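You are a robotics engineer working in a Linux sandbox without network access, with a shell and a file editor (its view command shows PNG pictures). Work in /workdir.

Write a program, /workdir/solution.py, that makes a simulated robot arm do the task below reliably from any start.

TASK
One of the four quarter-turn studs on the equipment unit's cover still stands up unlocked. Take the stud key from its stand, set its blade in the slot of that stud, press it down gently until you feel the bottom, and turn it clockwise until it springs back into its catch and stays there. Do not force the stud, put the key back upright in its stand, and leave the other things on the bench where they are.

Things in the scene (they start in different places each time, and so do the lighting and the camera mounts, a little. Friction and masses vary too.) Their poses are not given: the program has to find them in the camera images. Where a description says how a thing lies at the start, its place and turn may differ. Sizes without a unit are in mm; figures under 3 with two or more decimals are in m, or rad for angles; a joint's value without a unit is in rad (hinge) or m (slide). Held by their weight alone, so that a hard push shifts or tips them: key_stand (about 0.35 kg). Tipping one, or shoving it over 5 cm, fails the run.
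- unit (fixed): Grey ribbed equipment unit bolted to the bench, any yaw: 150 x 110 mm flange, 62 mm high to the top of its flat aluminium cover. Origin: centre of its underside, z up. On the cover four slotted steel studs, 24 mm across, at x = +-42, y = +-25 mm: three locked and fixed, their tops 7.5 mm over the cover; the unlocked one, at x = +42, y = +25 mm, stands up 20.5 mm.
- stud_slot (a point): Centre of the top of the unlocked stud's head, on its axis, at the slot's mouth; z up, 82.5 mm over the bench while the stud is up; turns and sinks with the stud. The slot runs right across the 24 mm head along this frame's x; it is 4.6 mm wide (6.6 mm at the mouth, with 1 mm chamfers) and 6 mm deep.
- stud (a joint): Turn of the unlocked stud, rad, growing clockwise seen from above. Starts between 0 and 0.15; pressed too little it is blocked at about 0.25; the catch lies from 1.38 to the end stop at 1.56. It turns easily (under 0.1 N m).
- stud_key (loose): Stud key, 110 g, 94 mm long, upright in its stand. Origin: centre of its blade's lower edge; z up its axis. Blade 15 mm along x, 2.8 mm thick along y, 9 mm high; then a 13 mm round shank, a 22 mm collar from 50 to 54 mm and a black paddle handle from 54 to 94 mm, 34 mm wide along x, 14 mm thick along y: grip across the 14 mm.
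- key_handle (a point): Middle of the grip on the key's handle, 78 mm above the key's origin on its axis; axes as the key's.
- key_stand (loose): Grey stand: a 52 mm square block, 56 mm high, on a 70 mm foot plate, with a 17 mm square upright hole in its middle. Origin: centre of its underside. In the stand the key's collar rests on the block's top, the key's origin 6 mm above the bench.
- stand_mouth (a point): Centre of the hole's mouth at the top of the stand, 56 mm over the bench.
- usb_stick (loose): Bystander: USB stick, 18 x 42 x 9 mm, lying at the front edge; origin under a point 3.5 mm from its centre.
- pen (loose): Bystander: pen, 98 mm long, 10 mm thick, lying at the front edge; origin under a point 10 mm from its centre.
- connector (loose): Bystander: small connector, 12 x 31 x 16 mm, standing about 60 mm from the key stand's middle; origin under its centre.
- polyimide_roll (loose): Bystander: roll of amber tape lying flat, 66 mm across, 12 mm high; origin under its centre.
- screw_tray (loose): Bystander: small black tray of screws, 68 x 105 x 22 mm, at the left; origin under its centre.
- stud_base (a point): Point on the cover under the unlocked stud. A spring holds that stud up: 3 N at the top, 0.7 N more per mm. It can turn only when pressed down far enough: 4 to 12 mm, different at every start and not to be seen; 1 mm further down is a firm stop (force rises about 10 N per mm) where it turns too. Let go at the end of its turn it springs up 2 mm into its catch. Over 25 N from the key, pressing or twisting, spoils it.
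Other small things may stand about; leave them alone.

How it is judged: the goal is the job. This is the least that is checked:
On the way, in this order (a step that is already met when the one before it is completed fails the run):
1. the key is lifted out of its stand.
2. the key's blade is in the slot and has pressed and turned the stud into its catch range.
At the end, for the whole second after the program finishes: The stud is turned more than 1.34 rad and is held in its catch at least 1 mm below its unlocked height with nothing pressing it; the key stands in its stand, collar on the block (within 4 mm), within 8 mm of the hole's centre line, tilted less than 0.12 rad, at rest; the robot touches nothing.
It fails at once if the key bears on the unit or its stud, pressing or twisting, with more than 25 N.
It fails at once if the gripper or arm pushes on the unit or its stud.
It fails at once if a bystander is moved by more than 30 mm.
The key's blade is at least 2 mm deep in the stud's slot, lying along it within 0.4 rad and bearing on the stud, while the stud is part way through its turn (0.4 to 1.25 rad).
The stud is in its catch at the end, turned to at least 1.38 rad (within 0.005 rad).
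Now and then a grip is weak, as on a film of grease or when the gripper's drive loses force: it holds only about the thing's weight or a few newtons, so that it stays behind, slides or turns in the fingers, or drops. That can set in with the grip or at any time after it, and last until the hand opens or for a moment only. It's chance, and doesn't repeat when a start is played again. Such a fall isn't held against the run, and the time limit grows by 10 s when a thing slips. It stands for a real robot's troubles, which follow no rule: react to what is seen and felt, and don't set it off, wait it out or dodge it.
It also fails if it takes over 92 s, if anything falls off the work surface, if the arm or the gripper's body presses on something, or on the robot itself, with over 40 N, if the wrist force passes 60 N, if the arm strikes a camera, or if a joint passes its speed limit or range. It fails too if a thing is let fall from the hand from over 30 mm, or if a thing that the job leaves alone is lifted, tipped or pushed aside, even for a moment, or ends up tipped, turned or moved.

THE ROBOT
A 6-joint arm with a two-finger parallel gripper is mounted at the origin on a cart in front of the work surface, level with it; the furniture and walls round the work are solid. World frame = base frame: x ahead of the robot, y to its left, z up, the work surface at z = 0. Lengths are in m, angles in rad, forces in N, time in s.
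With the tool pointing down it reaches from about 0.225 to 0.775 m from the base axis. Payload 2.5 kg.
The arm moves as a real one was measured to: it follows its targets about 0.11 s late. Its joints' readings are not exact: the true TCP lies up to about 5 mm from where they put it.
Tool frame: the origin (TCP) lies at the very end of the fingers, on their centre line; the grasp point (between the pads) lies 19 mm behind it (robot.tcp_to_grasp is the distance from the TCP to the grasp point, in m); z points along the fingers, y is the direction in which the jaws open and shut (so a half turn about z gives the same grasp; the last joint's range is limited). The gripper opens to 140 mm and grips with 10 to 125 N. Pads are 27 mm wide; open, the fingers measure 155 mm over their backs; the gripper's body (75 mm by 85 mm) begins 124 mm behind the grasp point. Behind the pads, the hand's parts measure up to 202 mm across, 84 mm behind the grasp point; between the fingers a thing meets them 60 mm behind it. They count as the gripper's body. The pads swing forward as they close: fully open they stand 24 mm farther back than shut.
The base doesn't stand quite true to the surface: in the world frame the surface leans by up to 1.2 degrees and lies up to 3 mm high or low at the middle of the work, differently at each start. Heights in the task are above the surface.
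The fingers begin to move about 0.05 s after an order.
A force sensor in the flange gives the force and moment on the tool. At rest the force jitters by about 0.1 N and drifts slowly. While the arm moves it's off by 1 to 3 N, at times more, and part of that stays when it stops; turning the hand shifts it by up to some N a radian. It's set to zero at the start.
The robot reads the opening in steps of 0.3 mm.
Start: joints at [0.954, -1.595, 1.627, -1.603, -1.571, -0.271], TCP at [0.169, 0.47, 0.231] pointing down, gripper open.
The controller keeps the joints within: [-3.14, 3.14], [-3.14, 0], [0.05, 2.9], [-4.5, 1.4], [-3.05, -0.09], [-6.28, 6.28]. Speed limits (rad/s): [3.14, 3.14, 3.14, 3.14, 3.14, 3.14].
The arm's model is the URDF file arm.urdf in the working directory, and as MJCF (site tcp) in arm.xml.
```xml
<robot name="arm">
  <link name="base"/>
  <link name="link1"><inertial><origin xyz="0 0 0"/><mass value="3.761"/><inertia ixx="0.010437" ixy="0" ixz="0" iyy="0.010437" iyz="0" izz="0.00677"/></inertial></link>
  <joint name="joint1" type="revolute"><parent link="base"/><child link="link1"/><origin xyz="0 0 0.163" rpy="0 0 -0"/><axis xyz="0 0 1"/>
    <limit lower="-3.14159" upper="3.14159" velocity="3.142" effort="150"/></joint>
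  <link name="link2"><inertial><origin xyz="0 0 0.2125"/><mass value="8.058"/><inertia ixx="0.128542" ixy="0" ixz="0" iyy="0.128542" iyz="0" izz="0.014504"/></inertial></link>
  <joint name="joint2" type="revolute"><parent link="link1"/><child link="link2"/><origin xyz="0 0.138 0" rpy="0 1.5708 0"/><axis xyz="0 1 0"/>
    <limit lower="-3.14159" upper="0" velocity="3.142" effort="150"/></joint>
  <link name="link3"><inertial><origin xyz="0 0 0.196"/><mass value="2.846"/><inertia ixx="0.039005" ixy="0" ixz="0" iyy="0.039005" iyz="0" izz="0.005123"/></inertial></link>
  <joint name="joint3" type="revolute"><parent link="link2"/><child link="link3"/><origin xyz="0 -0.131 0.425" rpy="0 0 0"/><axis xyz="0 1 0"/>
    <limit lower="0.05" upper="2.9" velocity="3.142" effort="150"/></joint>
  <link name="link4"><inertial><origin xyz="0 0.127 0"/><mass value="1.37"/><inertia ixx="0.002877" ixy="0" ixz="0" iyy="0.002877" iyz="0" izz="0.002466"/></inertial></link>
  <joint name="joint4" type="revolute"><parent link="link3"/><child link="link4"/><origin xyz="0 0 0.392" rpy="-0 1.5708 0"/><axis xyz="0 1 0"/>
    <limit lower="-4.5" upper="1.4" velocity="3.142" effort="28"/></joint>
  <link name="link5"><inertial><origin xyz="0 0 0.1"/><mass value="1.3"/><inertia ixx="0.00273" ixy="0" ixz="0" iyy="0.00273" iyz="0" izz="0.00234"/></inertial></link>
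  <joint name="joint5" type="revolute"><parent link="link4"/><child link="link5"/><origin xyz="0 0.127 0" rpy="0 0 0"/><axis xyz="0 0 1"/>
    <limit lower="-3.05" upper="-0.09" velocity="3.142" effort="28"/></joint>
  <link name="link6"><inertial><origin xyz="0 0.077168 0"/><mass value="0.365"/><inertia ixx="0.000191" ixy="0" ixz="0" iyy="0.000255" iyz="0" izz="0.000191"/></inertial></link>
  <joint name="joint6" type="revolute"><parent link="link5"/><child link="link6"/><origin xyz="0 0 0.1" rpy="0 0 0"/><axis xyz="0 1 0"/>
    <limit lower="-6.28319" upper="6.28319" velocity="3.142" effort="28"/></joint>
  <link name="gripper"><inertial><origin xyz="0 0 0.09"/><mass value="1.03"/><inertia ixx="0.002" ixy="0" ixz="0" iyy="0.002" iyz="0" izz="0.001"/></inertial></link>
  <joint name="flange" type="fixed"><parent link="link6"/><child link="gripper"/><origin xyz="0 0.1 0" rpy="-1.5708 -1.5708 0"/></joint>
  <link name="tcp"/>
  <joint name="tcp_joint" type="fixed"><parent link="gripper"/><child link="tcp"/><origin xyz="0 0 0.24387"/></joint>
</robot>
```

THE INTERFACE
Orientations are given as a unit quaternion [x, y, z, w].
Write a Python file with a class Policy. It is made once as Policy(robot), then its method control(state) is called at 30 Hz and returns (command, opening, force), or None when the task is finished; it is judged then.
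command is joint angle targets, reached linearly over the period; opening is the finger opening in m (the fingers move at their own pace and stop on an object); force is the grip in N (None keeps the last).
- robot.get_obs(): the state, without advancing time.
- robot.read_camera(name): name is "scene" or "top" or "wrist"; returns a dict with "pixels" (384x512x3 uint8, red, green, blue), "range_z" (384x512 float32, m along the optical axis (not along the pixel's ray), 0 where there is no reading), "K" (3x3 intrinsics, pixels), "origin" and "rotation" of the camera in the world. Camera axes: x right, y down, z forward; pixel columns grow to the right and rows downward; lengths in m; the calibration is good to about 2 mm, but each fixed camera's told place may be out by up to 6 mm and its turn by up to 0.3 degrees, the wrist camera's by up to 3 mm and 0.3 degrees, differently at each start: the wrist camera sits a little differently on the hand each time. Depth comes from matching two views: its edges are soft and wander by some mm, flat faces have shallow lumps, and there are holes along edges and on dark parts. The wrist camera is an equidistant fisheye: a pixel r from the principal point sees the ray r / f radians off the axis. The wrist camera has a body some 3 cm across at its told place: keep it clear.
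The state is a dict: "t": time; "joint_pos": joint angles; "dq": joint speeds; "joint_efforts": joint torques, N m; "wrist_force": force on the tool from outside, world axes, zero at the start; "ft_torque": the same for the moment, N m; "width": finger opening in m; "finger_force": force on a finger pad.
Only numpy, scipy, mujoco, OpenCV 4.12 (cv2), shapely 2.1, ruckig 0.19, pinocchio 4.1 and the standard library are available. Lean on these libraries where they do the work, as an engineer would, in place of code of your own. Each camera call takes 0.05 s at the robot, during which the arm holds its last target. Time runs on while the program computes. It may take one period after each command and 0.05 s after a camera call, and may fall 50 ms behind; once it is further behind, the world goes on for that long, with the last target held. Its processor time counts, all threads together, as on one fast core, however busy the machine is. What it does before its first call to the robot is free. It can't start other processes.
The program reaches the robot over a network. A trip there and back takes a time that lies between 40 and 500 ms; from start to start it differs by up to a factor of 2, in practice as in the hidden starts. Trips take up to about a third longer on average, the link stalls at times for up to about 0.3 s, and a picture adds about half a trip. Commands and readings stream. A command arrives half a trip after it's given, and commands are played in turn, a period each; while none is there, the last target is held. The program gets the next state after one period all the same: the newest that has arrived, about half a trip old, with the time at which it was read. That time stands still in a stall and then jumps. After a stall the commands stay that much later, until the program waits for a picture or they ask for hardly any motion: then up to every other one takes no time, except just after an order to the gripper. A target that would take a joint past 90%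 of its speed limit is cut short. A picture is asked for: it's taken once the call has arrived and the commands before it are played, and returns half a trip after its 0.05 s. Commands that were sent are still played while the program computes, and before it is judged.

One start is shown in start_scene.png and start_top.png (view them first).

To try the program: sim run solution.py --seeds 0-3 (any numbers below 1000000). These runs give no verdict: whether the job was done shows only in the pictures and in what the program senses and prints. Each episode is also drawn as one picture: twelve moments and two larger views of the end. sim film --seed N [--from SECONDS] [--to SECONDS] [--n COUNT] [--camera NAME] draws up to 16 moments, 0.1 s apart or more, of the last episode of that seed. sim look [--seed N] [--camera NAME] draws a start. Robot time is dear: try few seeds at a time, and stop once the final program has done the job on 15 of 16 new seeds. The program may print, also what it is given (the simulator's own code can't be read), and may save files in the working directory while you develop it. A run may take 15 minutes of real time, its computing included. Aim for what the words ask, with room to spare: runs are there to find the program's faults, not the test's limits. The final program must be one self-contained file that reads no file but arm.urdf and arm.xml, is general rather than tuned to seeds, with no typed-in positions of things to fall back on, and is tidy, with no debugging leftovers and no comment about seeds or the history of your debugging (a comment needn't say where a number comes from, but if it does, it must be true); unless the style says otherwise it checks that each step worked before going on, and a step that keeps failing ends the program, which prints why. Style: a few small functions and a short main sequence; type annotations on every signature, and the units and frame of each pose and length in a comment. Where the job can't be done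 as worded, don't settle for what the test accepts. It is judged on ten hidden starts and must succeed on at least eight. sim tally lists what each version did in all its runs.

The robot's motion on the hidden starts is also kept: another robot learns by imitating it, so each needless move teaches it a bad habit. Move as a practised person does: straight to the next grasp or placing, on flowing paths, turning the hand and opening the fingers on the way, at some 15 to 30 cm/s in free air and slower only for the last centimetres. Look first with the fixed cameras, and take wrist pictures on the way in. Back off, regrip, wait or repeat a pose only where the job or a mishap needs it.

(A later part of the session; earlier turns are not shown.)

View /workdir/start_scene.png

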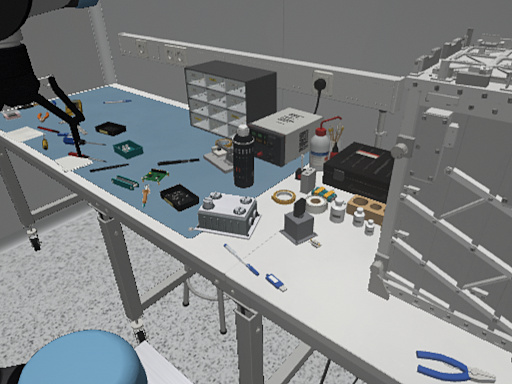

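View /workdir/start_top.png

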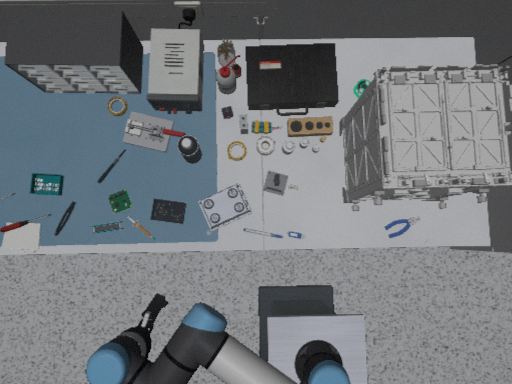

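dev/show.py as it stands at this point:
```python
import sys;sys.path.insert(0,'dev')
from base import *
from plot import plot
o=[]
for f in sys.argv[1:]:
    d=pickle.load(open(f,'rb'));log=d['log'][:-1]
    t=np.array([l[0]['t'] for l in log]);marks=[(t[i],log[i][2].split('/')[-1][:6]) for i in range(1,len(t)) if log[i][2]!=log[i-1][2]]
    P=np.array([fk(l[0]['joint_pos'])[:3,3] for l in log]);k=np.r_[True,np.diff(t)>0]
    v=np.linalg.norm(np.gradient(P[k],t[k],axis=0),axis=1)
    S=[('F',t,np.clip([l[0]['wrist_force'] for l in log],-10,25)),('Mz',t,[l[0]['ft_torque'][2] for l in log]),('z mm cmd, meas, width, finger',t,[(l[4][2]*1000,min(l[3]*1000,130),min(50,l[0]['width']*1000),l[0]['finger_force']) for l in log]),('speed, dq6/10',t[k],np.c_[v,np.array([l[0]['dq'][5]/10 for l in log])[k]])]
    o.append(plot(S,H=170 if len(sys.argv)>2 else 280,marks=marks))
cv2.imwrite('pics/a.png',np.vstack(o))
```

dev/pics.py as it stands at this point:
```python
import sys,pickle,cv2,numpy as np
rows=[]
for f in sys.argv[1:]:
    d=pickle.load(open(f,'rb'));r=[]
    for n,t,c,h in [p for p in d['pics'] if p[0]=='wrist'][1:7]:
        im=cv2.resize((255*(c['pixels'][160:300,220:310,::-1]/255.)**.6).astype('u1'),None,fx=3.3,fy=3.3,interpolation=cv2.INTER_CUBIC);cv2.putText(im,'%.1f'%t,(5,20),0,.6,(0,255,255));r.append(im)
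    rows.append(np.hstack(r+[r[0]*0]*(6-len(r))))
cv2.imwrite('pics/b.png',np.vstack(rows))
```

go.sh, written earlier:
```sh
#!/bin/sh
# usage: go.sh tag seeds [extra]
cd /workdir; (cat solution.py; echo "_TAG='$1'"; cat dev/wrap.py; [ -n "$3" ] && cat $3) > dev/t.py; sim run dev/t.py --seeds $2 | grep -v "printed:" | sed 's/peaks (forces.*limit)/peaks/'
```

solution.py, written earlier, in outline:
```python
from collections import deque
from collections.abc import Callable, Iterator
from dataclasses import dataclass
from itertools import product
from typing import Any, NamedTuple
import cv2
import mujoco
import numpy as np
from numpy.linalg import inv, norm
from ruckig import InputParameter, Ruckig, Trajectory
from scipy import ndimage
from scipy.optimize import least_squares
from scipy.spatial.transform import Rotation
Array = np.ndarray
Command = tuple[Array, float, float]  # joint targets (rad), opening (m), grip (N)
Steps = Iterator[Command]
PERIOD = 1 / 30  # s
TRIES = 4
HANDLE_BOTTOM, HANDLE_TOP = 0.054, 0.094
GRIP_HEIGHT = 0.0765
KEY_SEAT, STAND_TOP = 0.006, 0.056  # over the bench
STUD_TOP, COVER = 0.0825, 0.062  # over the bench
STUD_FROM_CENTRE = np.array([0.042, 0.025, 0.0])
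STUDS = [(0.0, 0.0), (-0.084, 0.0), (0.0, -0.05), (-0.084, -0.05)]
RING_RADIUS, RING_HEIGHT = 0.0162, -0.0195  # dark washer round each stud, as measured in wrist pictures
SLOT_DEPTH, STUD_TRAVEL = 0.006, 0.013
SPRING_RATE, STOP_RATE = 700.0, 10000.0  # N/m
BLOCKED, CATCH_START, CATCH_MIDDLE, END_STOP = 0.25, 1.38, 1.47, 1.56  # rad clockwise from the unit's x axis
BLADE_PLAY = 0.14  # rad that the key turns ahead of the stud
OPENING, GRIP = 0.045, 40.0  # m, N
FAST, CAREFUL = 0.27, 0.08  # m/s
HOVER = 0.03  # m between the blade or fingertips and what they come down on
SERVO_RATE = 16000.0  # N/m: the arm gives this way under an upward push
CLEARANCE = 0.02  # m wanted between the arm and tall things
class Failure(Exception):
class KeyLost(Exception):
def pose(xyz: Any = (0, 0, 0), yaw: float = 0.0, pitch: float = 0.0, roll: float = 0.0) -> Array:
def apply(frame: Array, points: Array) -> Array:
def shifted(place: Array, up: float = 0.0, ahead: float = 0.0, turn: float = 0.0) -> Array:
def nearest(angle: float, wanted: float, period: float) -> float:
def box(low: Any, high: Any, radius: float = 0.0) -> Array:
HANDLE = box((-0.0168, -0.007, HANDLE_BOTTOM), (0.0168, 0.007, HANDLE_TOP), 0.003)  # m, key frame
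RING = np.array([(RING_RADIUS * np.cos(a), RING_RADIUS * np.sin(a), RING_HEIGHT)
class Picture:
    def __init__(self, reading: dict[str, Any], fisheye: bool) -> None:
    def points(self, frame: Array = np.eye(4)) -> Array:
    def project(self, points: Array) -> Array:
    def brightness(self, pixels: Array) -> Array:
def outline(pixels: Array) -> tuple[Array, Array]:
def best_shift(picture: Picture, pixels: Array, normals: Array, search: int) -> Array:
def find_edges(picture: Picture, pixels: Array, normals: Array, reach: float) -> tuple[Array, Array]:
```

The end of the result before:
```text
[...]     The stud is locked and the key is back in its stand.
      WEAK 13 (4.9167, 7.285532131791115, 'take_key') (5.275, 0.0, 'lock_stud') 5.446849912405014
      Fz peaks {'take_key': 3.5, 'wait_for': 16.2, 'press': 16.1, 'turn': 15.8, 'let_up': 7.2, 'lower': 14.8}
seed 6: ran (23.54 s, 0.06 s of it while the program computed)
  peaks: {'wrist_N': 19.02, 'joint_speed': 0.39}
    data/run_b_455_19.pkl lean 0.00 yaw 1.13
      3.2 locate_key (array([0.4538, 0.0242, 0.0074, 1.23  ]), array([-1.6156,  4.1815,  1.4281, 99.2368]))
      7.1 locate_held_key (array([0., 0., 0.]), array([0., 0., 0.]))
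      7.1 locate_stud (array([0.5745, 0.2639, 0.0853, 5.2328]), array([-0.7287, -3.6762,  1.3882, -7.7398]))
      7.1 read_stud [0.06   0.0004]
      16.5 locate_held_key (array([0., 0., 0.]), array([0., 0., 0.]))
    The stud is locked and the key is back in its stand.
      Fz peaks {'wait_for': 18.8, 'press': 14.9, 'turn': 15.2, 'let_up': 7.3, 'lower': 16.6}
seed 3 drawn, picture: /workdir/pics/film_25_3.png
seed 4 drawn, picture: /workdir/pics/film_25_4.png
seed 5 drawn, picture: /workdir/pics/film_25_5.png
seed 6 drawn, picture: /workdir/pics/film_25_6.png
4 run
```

```bash
cd /workdir; sed -i 's/sunk > 0.001\b/sunk > 0.0014/g' solution.py; python dev/show.py data/run_b_609_14.pkl data/run_b_491_38.pkl;  dev/go.sh c 7-18 | grep -v "locate_key\|drawn"
```

View /workdir/pics/a.png

View /workdir/pics/film_25_4.png

```text
seed 7: ran (5.01 s, 0.06 s of it while the program computed)
  peaks: {'wrist_N': 2.54, 'joint_speed': 0.22}
    data/run_c_453_29.pkl lean 0.00 yaw 0.46
    Stopped: the key doesn't stand upright in its stand
      Fz peaks {}
seed 8: ran (21.39 s, 0.06 s of it while the program computed)
  peaks: {'wrist_N': 13.9, 'joint_speed': 0.64}
    data/run_c_588_116.pkl lean 0.00 yaw -0.00
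      6.4 locate_held_key (array([0., 0., 0.]), array([0., 0., 0.]))
      6.4 locate_stud (array([0.6005, 0.2917, 0.0822, 5.8797]), array([-0.8391,  2.8876,  0.2107, 40.7748]))
      6.4 read_stud [0.1    0.0003]
      15.2 locate_held_key (array([0., 0., 0.]), array([0., 0., 0.]))
    The stud is locked and the key is back in its stand.
      Fz peaks {'take_key': 12.5, 'wait_for': 12.3, 'press': 13.7, 'turn': 12.9, 'let_up': 6.8, 'lower': 12.0}
seed 9: ran (23.62 s, 0.06 s of it while the program computed)
  peaks: {'wrist_N': 16.92, 'joint_speed': 0.29}
    data/run_c_490_24.pkl lean 0.00 yaw -0.13
      7.2 locate_held_key (array([0., 0., 0.]), array([0., 0., 0.]))
      7.2 locate_stud (array([0.5098, 0.3657, 0.0735, 1.7561]), array([ -2.5516,   7.4786,   0.4152, -12.907 ]))
      7.2 read_stud [0.1    0.0003]
      16.7 locate_held_key (array([0., 0., 0.]), array([0., 0., 0.]))
    The stud is locked and the key is back in its stand.
      Fz peaks {'take_key': 3.5, 'wait_for': 16.2, 'press': 13.0, 'turn': 13.9, 'let_up': 6.7, 'lower': 13.5}
seed 10: ran (24.87 s, 0.08 s of it while the program computed)
  peaks: {'wrist_N': 19.93, 'joint_speed': 0.28}
    data/run_c_442_-5.pkl lean -0.05 yaw -0.90
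      7.2 locate_held_key (array([0., 0., 0.]), array([-0.,  0.,  0.]))
      7.2 locate_stud (array([0.4797, 0.2905, 0.0853, 3.6402]), array([ -4.8456,   0.5381,  -1.9487, -12.529 ]))
      7.2 read_stud [0.06   0.0002]
      18.1 locate_held_key (array([0., 0., 0.]), array([-0.,  0.,  0.]))
    The stud is locked and the key is back in its stand.
      Fz peaks {'wait_for': 18.5, 'press': 15.6, 'turn': 16.2, 'let_up': 10.4, 'lower': 15.3}
seed 11: ran (5.03 s, 0.05 s of it while the program computed)
  peaks: {'wrist_N': 1.03, 'joint_speed': 0.22}
    data/run_c_514_-21.pkl lean -0.20 yaw -0.35
    Stopped: the key doesn't stand upright in its stand
      Fz peaks {}
seed 12: ran (4.88 s, 0.07 s of it while the program computed)
  peaks: {'wrist_N': 2.31, 'joint_speed': 0.23}
    data/run_c_513_-5.pkl lean -0.25 yaw 0.05
    Stopped: the key doesn't stand upright in its stand
      Fz peaks {}
seed 13: ran (23.47 s, 0.08 s of it while the program computed)
  peaks: {'wrist_N': 15.66, 'joint_speed': 0.54}
    data/run_c_597_75.pkl lean -0.05 yaw -1.04
      6.6 locate_held_key (array([0., 0., 0.]), array([-0.,  0.,  0.]))
      6.6 locate_stud (array([0.5318, 0.2898, 0.078 , 4.7942]), array([-5.4412, -0.2955, -0.9863,  6.6124]))
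      6.6 read_stud [0.06   0.0007]
      15.4 locate_held_key (array([0., 0., 0.]), array([-0.,  0.,  0.]))
      15.4 locate_stud (array([0.5319, 0.2898, 0.0778, 4.7947]), array([ 0.0804,  0.0404, -0.1979,  0.5253]))
      15.4 read_stud [1.56   0.0065]
      17.3 locate_held_key (array([0., 0., 0.]), array([-0.,  0.,  0.]))
    The stud is locked and the key is back in its stand.
      Fz peaks {'take_key': 11.7, 'wait_for': 11.7, 'press': 15.6, 'turn': 14.9, 'let_up': 9.0, 'lower': 12.8}
seed 14: ran (20.18 s)
  peaks: {'wrist_N': 15.47, 'joint_speed': 0.48}
    data/run_c_574_71.pkl lean 0.00 yaw -0.55
      6.4 locate_held_key (array([0., 0., 0.]), array([0., 0., 0.]))
      6.4 locate_stud (array([0.4705, 0.2589, 0.0845, 3.2762]), array([ 0.77  ,  1.9277, -1.0509,  4.0503]))
      6.4 read_stud [0.08   0.0008]
      14.1 locate_held_key (array([0., 0., 0.]), array([0., 0., 0.]))
    The stud is locked and the key is back in its stand.
      Fz peaks {'wait_for': 12.0, 'press': 15.4, 'turn': 15.2, 'let_up': 6.3, 'lower': 13.2}
seed 15: ran (22.14 s, 0.05 s of it while the program computed)
  peaks: {'wrist_N': 19.22, 'joint_speed': 0.3}
    data/run_c_426_62.pkl lean 0.00 yaw 0.06
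      6.6 locate_held_key (array([0., 0., 0.]), array([0., 0., 0.]))
      6.6 locate_stud (array([0.5432, 0.3669, 0.0791, 1.0928]), array([-1.1218,  2.3363,  0.033 ,  7.002 ]))
      6.6 read_stud [0.     0.0006]
      16.0 locate_held_key (array([0., 0., 0.]), array([0., 0., 0.]))
    The stud is locked and the key is back in its stand.
      Fz peaks {'take_key': 11.9, 'wait_for': 18.7, 'press': 14.0, 'turn': 14.0, 'let_up': 6.8, 'lower': 17.6}
seed 16: ran (23.6 s, 0.07 s of it while the program computed)
  peaks: {'wrist_N': 14.65, 'joint_speed': 0.67}
    data/run_c_560_21.pkl lean 0.00 yaw -0.18
      7.2 locate_held_key (array([0., 0., 0.]), array([0., 0., 0.]))
      7.2 locate_stud (array([0.5808, 0.2552, 0.0766, 5.3409]), array([-1.6174,  0.174 ,  0.9591, -2.0434]))
      7.2 read_stud [0.1    0.0004]
      16.8 locate_held_key (array([0., 0., 0.]), array([0., 0., 0.]))
    The stud is locked and the key is back in its stand.
      Fz peaks {'wait_for': 14.0, 'press': 13.5, 'turn': 14.1, 'let_up': 5.7, 'lower': 12.6}
seed 17: ran (22.65 s, 0.07 s of it while the program computed)
  peaks: {'wrist_N': 15.19, 'joint_speed': 0.28}
    data/run_c_596_12.pkl lean -0.10 yaw -0.52
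      7.1 locate_held_key (array([0., 0., 0.]), array([-0., -0., -0.]))
      7.1 locate_stud (array([0.5456, 0.3618, 0.0832, 1.2322]), array([ -0.6438,  -0.5749,  -0.8051, -23.1655]))
      7.1 read_stud [0.04   0.0005]
      16.7 locate_held_key (array([0., 0., 0.]), array([-0., -0., -0.]))
    The stud is locked and the key is back in its stand.
      Fz peaks {'wait_for': 13.1, 'press': 15.0, 'turn': 14.3, 'let_up': 9.0, 'lower': 13.1}
seed 18: ran (23.57 s, 0.11 s of it while the program computed)
  peaks: {'wrist_N': 15.41, 'joint_speed': 0.5}
    data/run_c_591_-13.pkl lean 0.05 yaw 3.17
      7.5 locate_held_key (array([-0.,  0.,  0.]), array([-0., -0., -0.]))
      7.5 locate_stud (array([0.534 , 0.265 , 0.0901, 3.6723]), array([-2.7701, -0.9506, -0.5728, -7.9433]))
      7.5 read_stud [0.12   0.0004]
      17.0 locate_held_key (array([-0.,  0.,  0.]), array([-0., -0., -0.]))
    The stud is locked and the key is back in its stand.
      Fz peaks {'take_key': 11.2, 'wait_for': 13.5, 'press': 14.9, 'turn': 15.2, 'let_up': 7.4, 'lower': 12.5}
12 run
```

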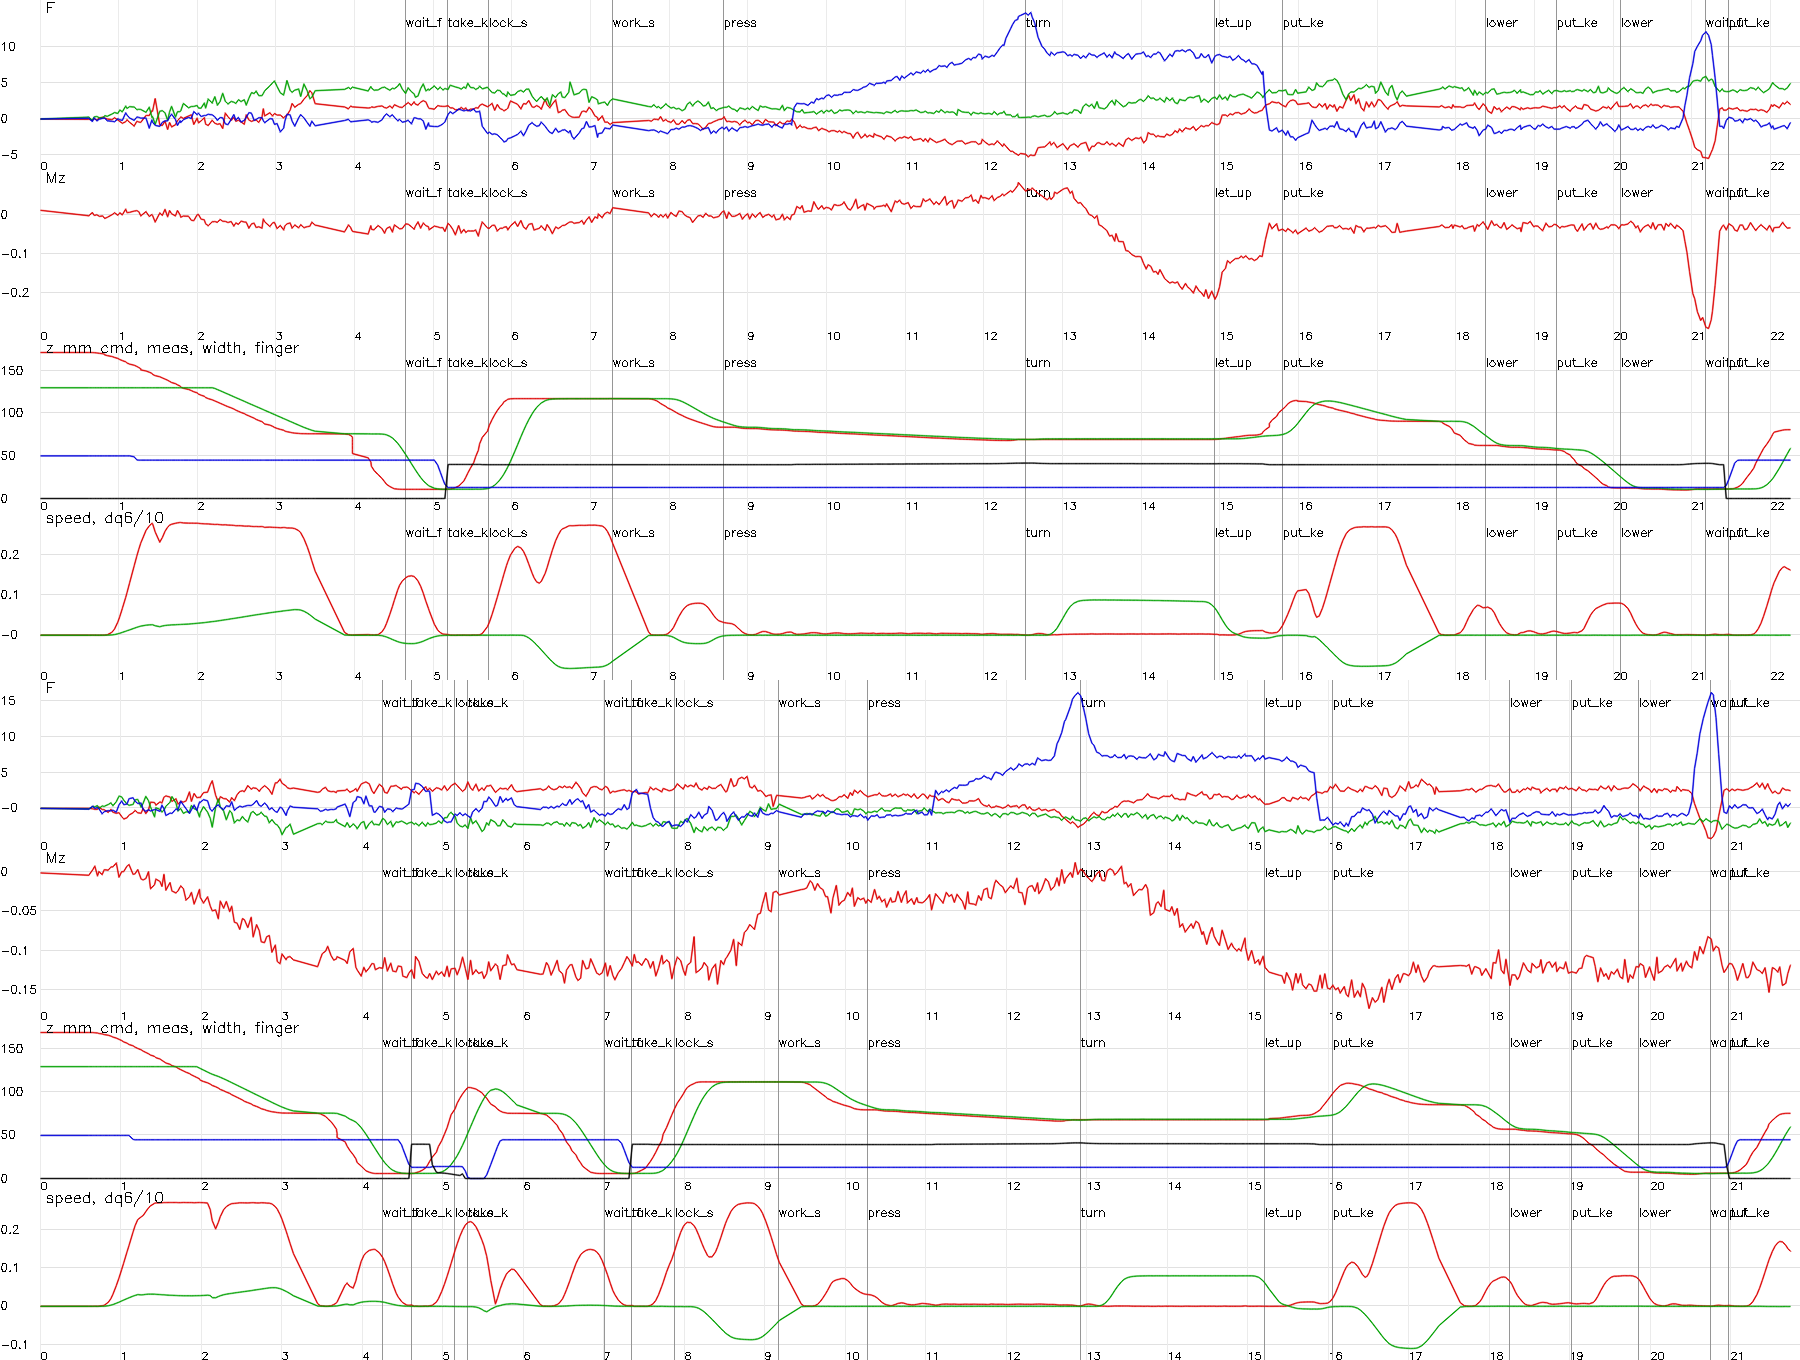

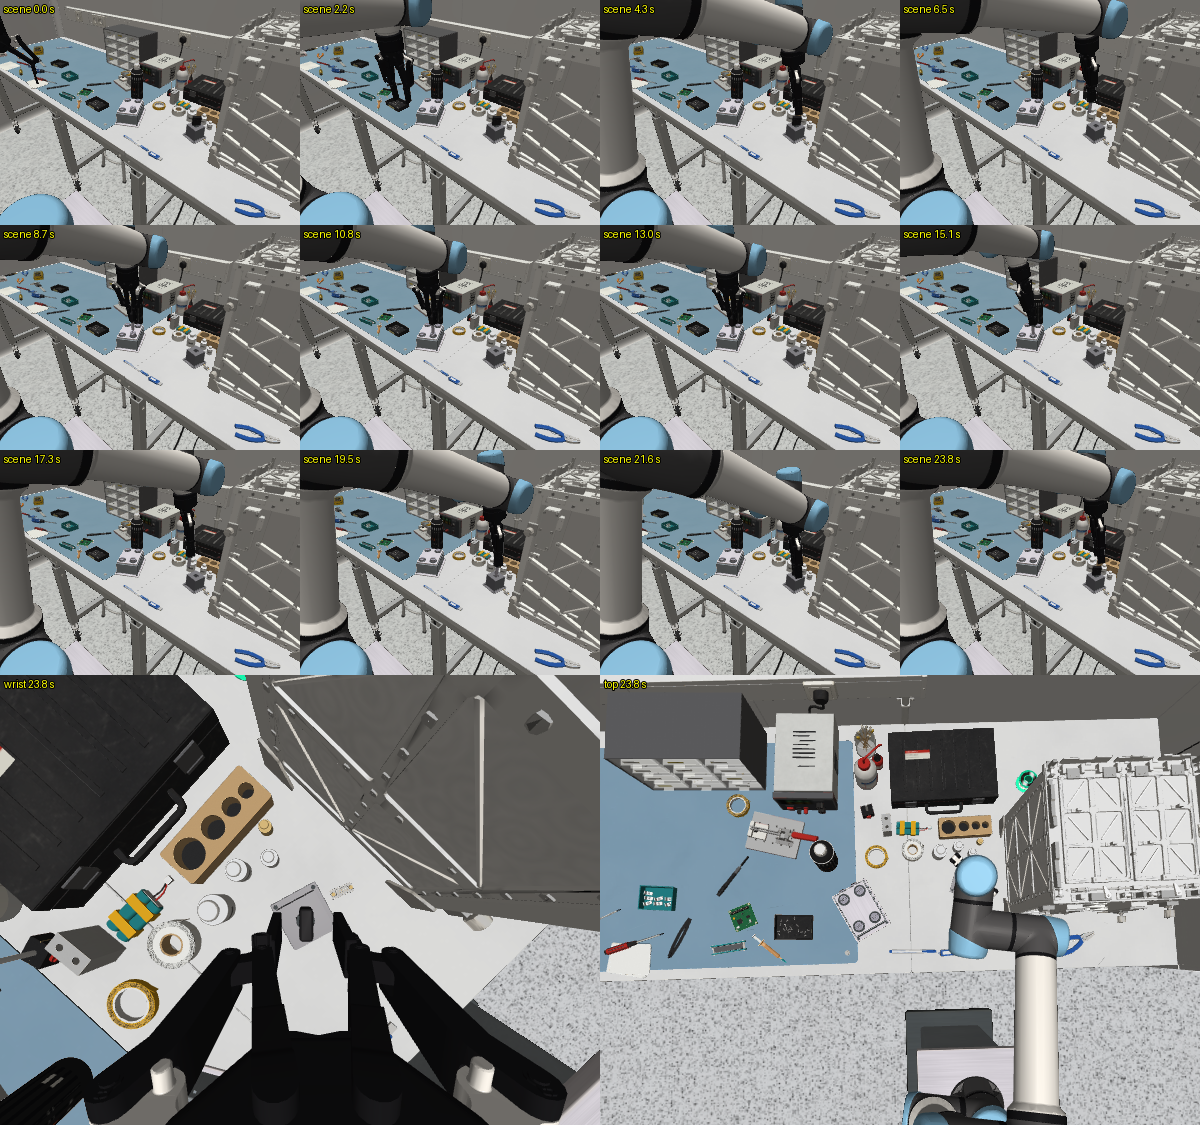

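```bash
cd /workdir; python dev/pics.py data/run_c_453_29.pkl data/run_c_514_-21.pkl data/run_c_513_-5.pkl; cat > dev/v12.py <<'E'
import sys;sys.path.insert(0,'.')
from solution import *
import pickle,glob
np.set_printoptions(precision=3,suppress=True,linewidth=190)
ims=[]
for f in ['data/run_c_514_-21.pkl','data/run_c_513_-5.pkl','data/run_c_591_-13.pkl']:
    d=pickle.load(open(f,'rb'));B=d['bench']
    top=Picture(d['pics'][0][2],False);top.camera=inv(B)@top.camera;O=find_obstacles(top)
    w=Picture(d['pics'][2][2],True);tool=inv(B)@w.camera@inv(d['told']);w.camera=tool@d['mount'];W=w.points()
    H=w.points(tool);H=H[(H[:,2]<0)&(abs(H[:,0])<.04)&(abs(H[:,1])<.1)]
    print([(round(z,2),np.percentile(H[abs(H[:,2]-z)<.01,1],[1,99])) for z in np.arange(-.02,-.15,-.02) if (abs(H[:,2]-z)<.01).sum()>5])
    im=np.zeros((600,600,3),'u1')
    def dot(P,r):
        for p in P: cv2.circle(im,(int((.15-p[1])*1500),int((.75-p[0])*1500)),r,tuple(int(v) for v in cv2.applyColorMap(np.array([[min(255,p[2]/.5*255)]],'u1'),cv2.COLORMAP_TURBO)[0,0]),-1)
    dot(O[np.argsort(O[:,2])],3);W=W[(W[:,2]>.03)&(norm(W[:,:2]-tool[:2,3],axis=1)>.08)][::3];dot(W,0);dot([np.r_[d['home'][:2],.3]],8)
    for y in(0,-.05,-.1): cv2.line(im,(int((.15-y)*1500),0),(int((.15-y)*1500),600),(90,90,90))
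    ims.append(im)
cv2.imwrite('pics/a.png',np.hstack(ims))
for f in sorted(glob.glob('data/run_[bc]_*')):
    d=pickle.load(open(f,'rb'));L=[l for l in d['log'] if 'let_up' in l[2]]
    if not L: continue
    i=[k for k,l in enumerate(d['log']) if 'let_up' in l[2]][0];L=d['log'][i:i+45]
    z=np.array([l[3] for l in L]);z=(z-z[0])*1000;F=np.array([l[0]['wrist_force'][2] for l in L]);j=np.argmin(np.diff(F))
    print(f,'drop between',z[j:j+2],F[j-1:j+3])
E
python dev/v12.py
```

View /workdir/pics/b.png

View /workdir/pics/a.png

```text
[(np.float64(-0.02), array([-0.031,  0.077])), (np.float64(-0.04), array([-0.047,  0.06 ])), (np.float64(-0.06), array([-0.052,  0.06 ])), (np.float64(-0.08), array([-0.054,  0.054])), (np.float64(-0.1), array([-0.056,  0.054])), (np.float64(-0.12), array([-0.057,  0.056])), (np.float64(-0.14), array([-0.058,  0.057]))]
[(np.float64(-0.02), array([-0.03,  0.1 ])), (np.float64(-0.04), array([-0.04,  0.1 ])), (np.float64(-0.06), array([-0.05,  0.1 ])), (np.float64(-0.08), array([-0.054,  0.1  ])), (np.float64(-0.1), array([-0.056,  0.1  ])), (np.float64(-0.12), array([-0.056,  0.071])), (np.float64(-0.14), array([-0.057,  0.059]))]
[(np.float64(-0.02), array([-0.093,  0.032])), (np.float64(-0.04), array([-0.093,  0.05 ])), (np.float64(-0.06), array([-0.093,  0.049])), (np.float64(-0.08), array([-0.093,  0.052])), (np.float64(-0.1), array([-0.093,  0.054])), (np.float64(-0.12), array([-0.093,  0.055])), (np.float64(-0.14), array([-0.093,  0.057]))]
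data/run_b_436_119.pkl drop between [2.965 3.176] [ 3.473  1.913 -0.759 -1.844]
data/run_b_455_19.pkl drop between [2.939 3.254] [ 6.358  4.285  0.991 -0.255]
data/run_b_491_38.pkl drop between [2.885 3.249] [ 5.066  4.984  1.451 -1.665]
data/run_b_609_14.pkl drop between [3.02  3.321] [ 6.221  6.656  2.194 -1.547]
data/run_c_426_62.pkl drop between [3.113 3.344] [ 4.22   1.66  -1.593 -1.486]
data/run_c_442_-5.pkl drop between [3.086 3.393] [ 7.663  7.246  2.603 -0.275]
data/run_c_490_24.pkl drop between [2.557 2.943] [ 4.2    4.275  1.567 -1.059]
data/run_c_560_21.pkl drop between [2.966 3.304] [ 3.522  1.878 -1.449 -1.829]
data/run_c_574_71.pkl drop between [3.036 3.373] [ 3.368  3.105 -0.362 -2.109]
data/run_c_588_116.pkl drop between [2.861 3.142] [ 3.772  3.668 -0.32  -1.218]
data/run_c_591_-13.pkl drop between [3.07  3.365] [ 5.038  4.388  0.115 -1.67 ]
data/run_c_596_12.pkl drop between [2.871 3.22 ] [ 6.491  6.73   2.897 -0.898]
data/run_c_597_75.pkl drop between [0.968 3.185] [7.806 7.806 2.638 2.18 ]
```

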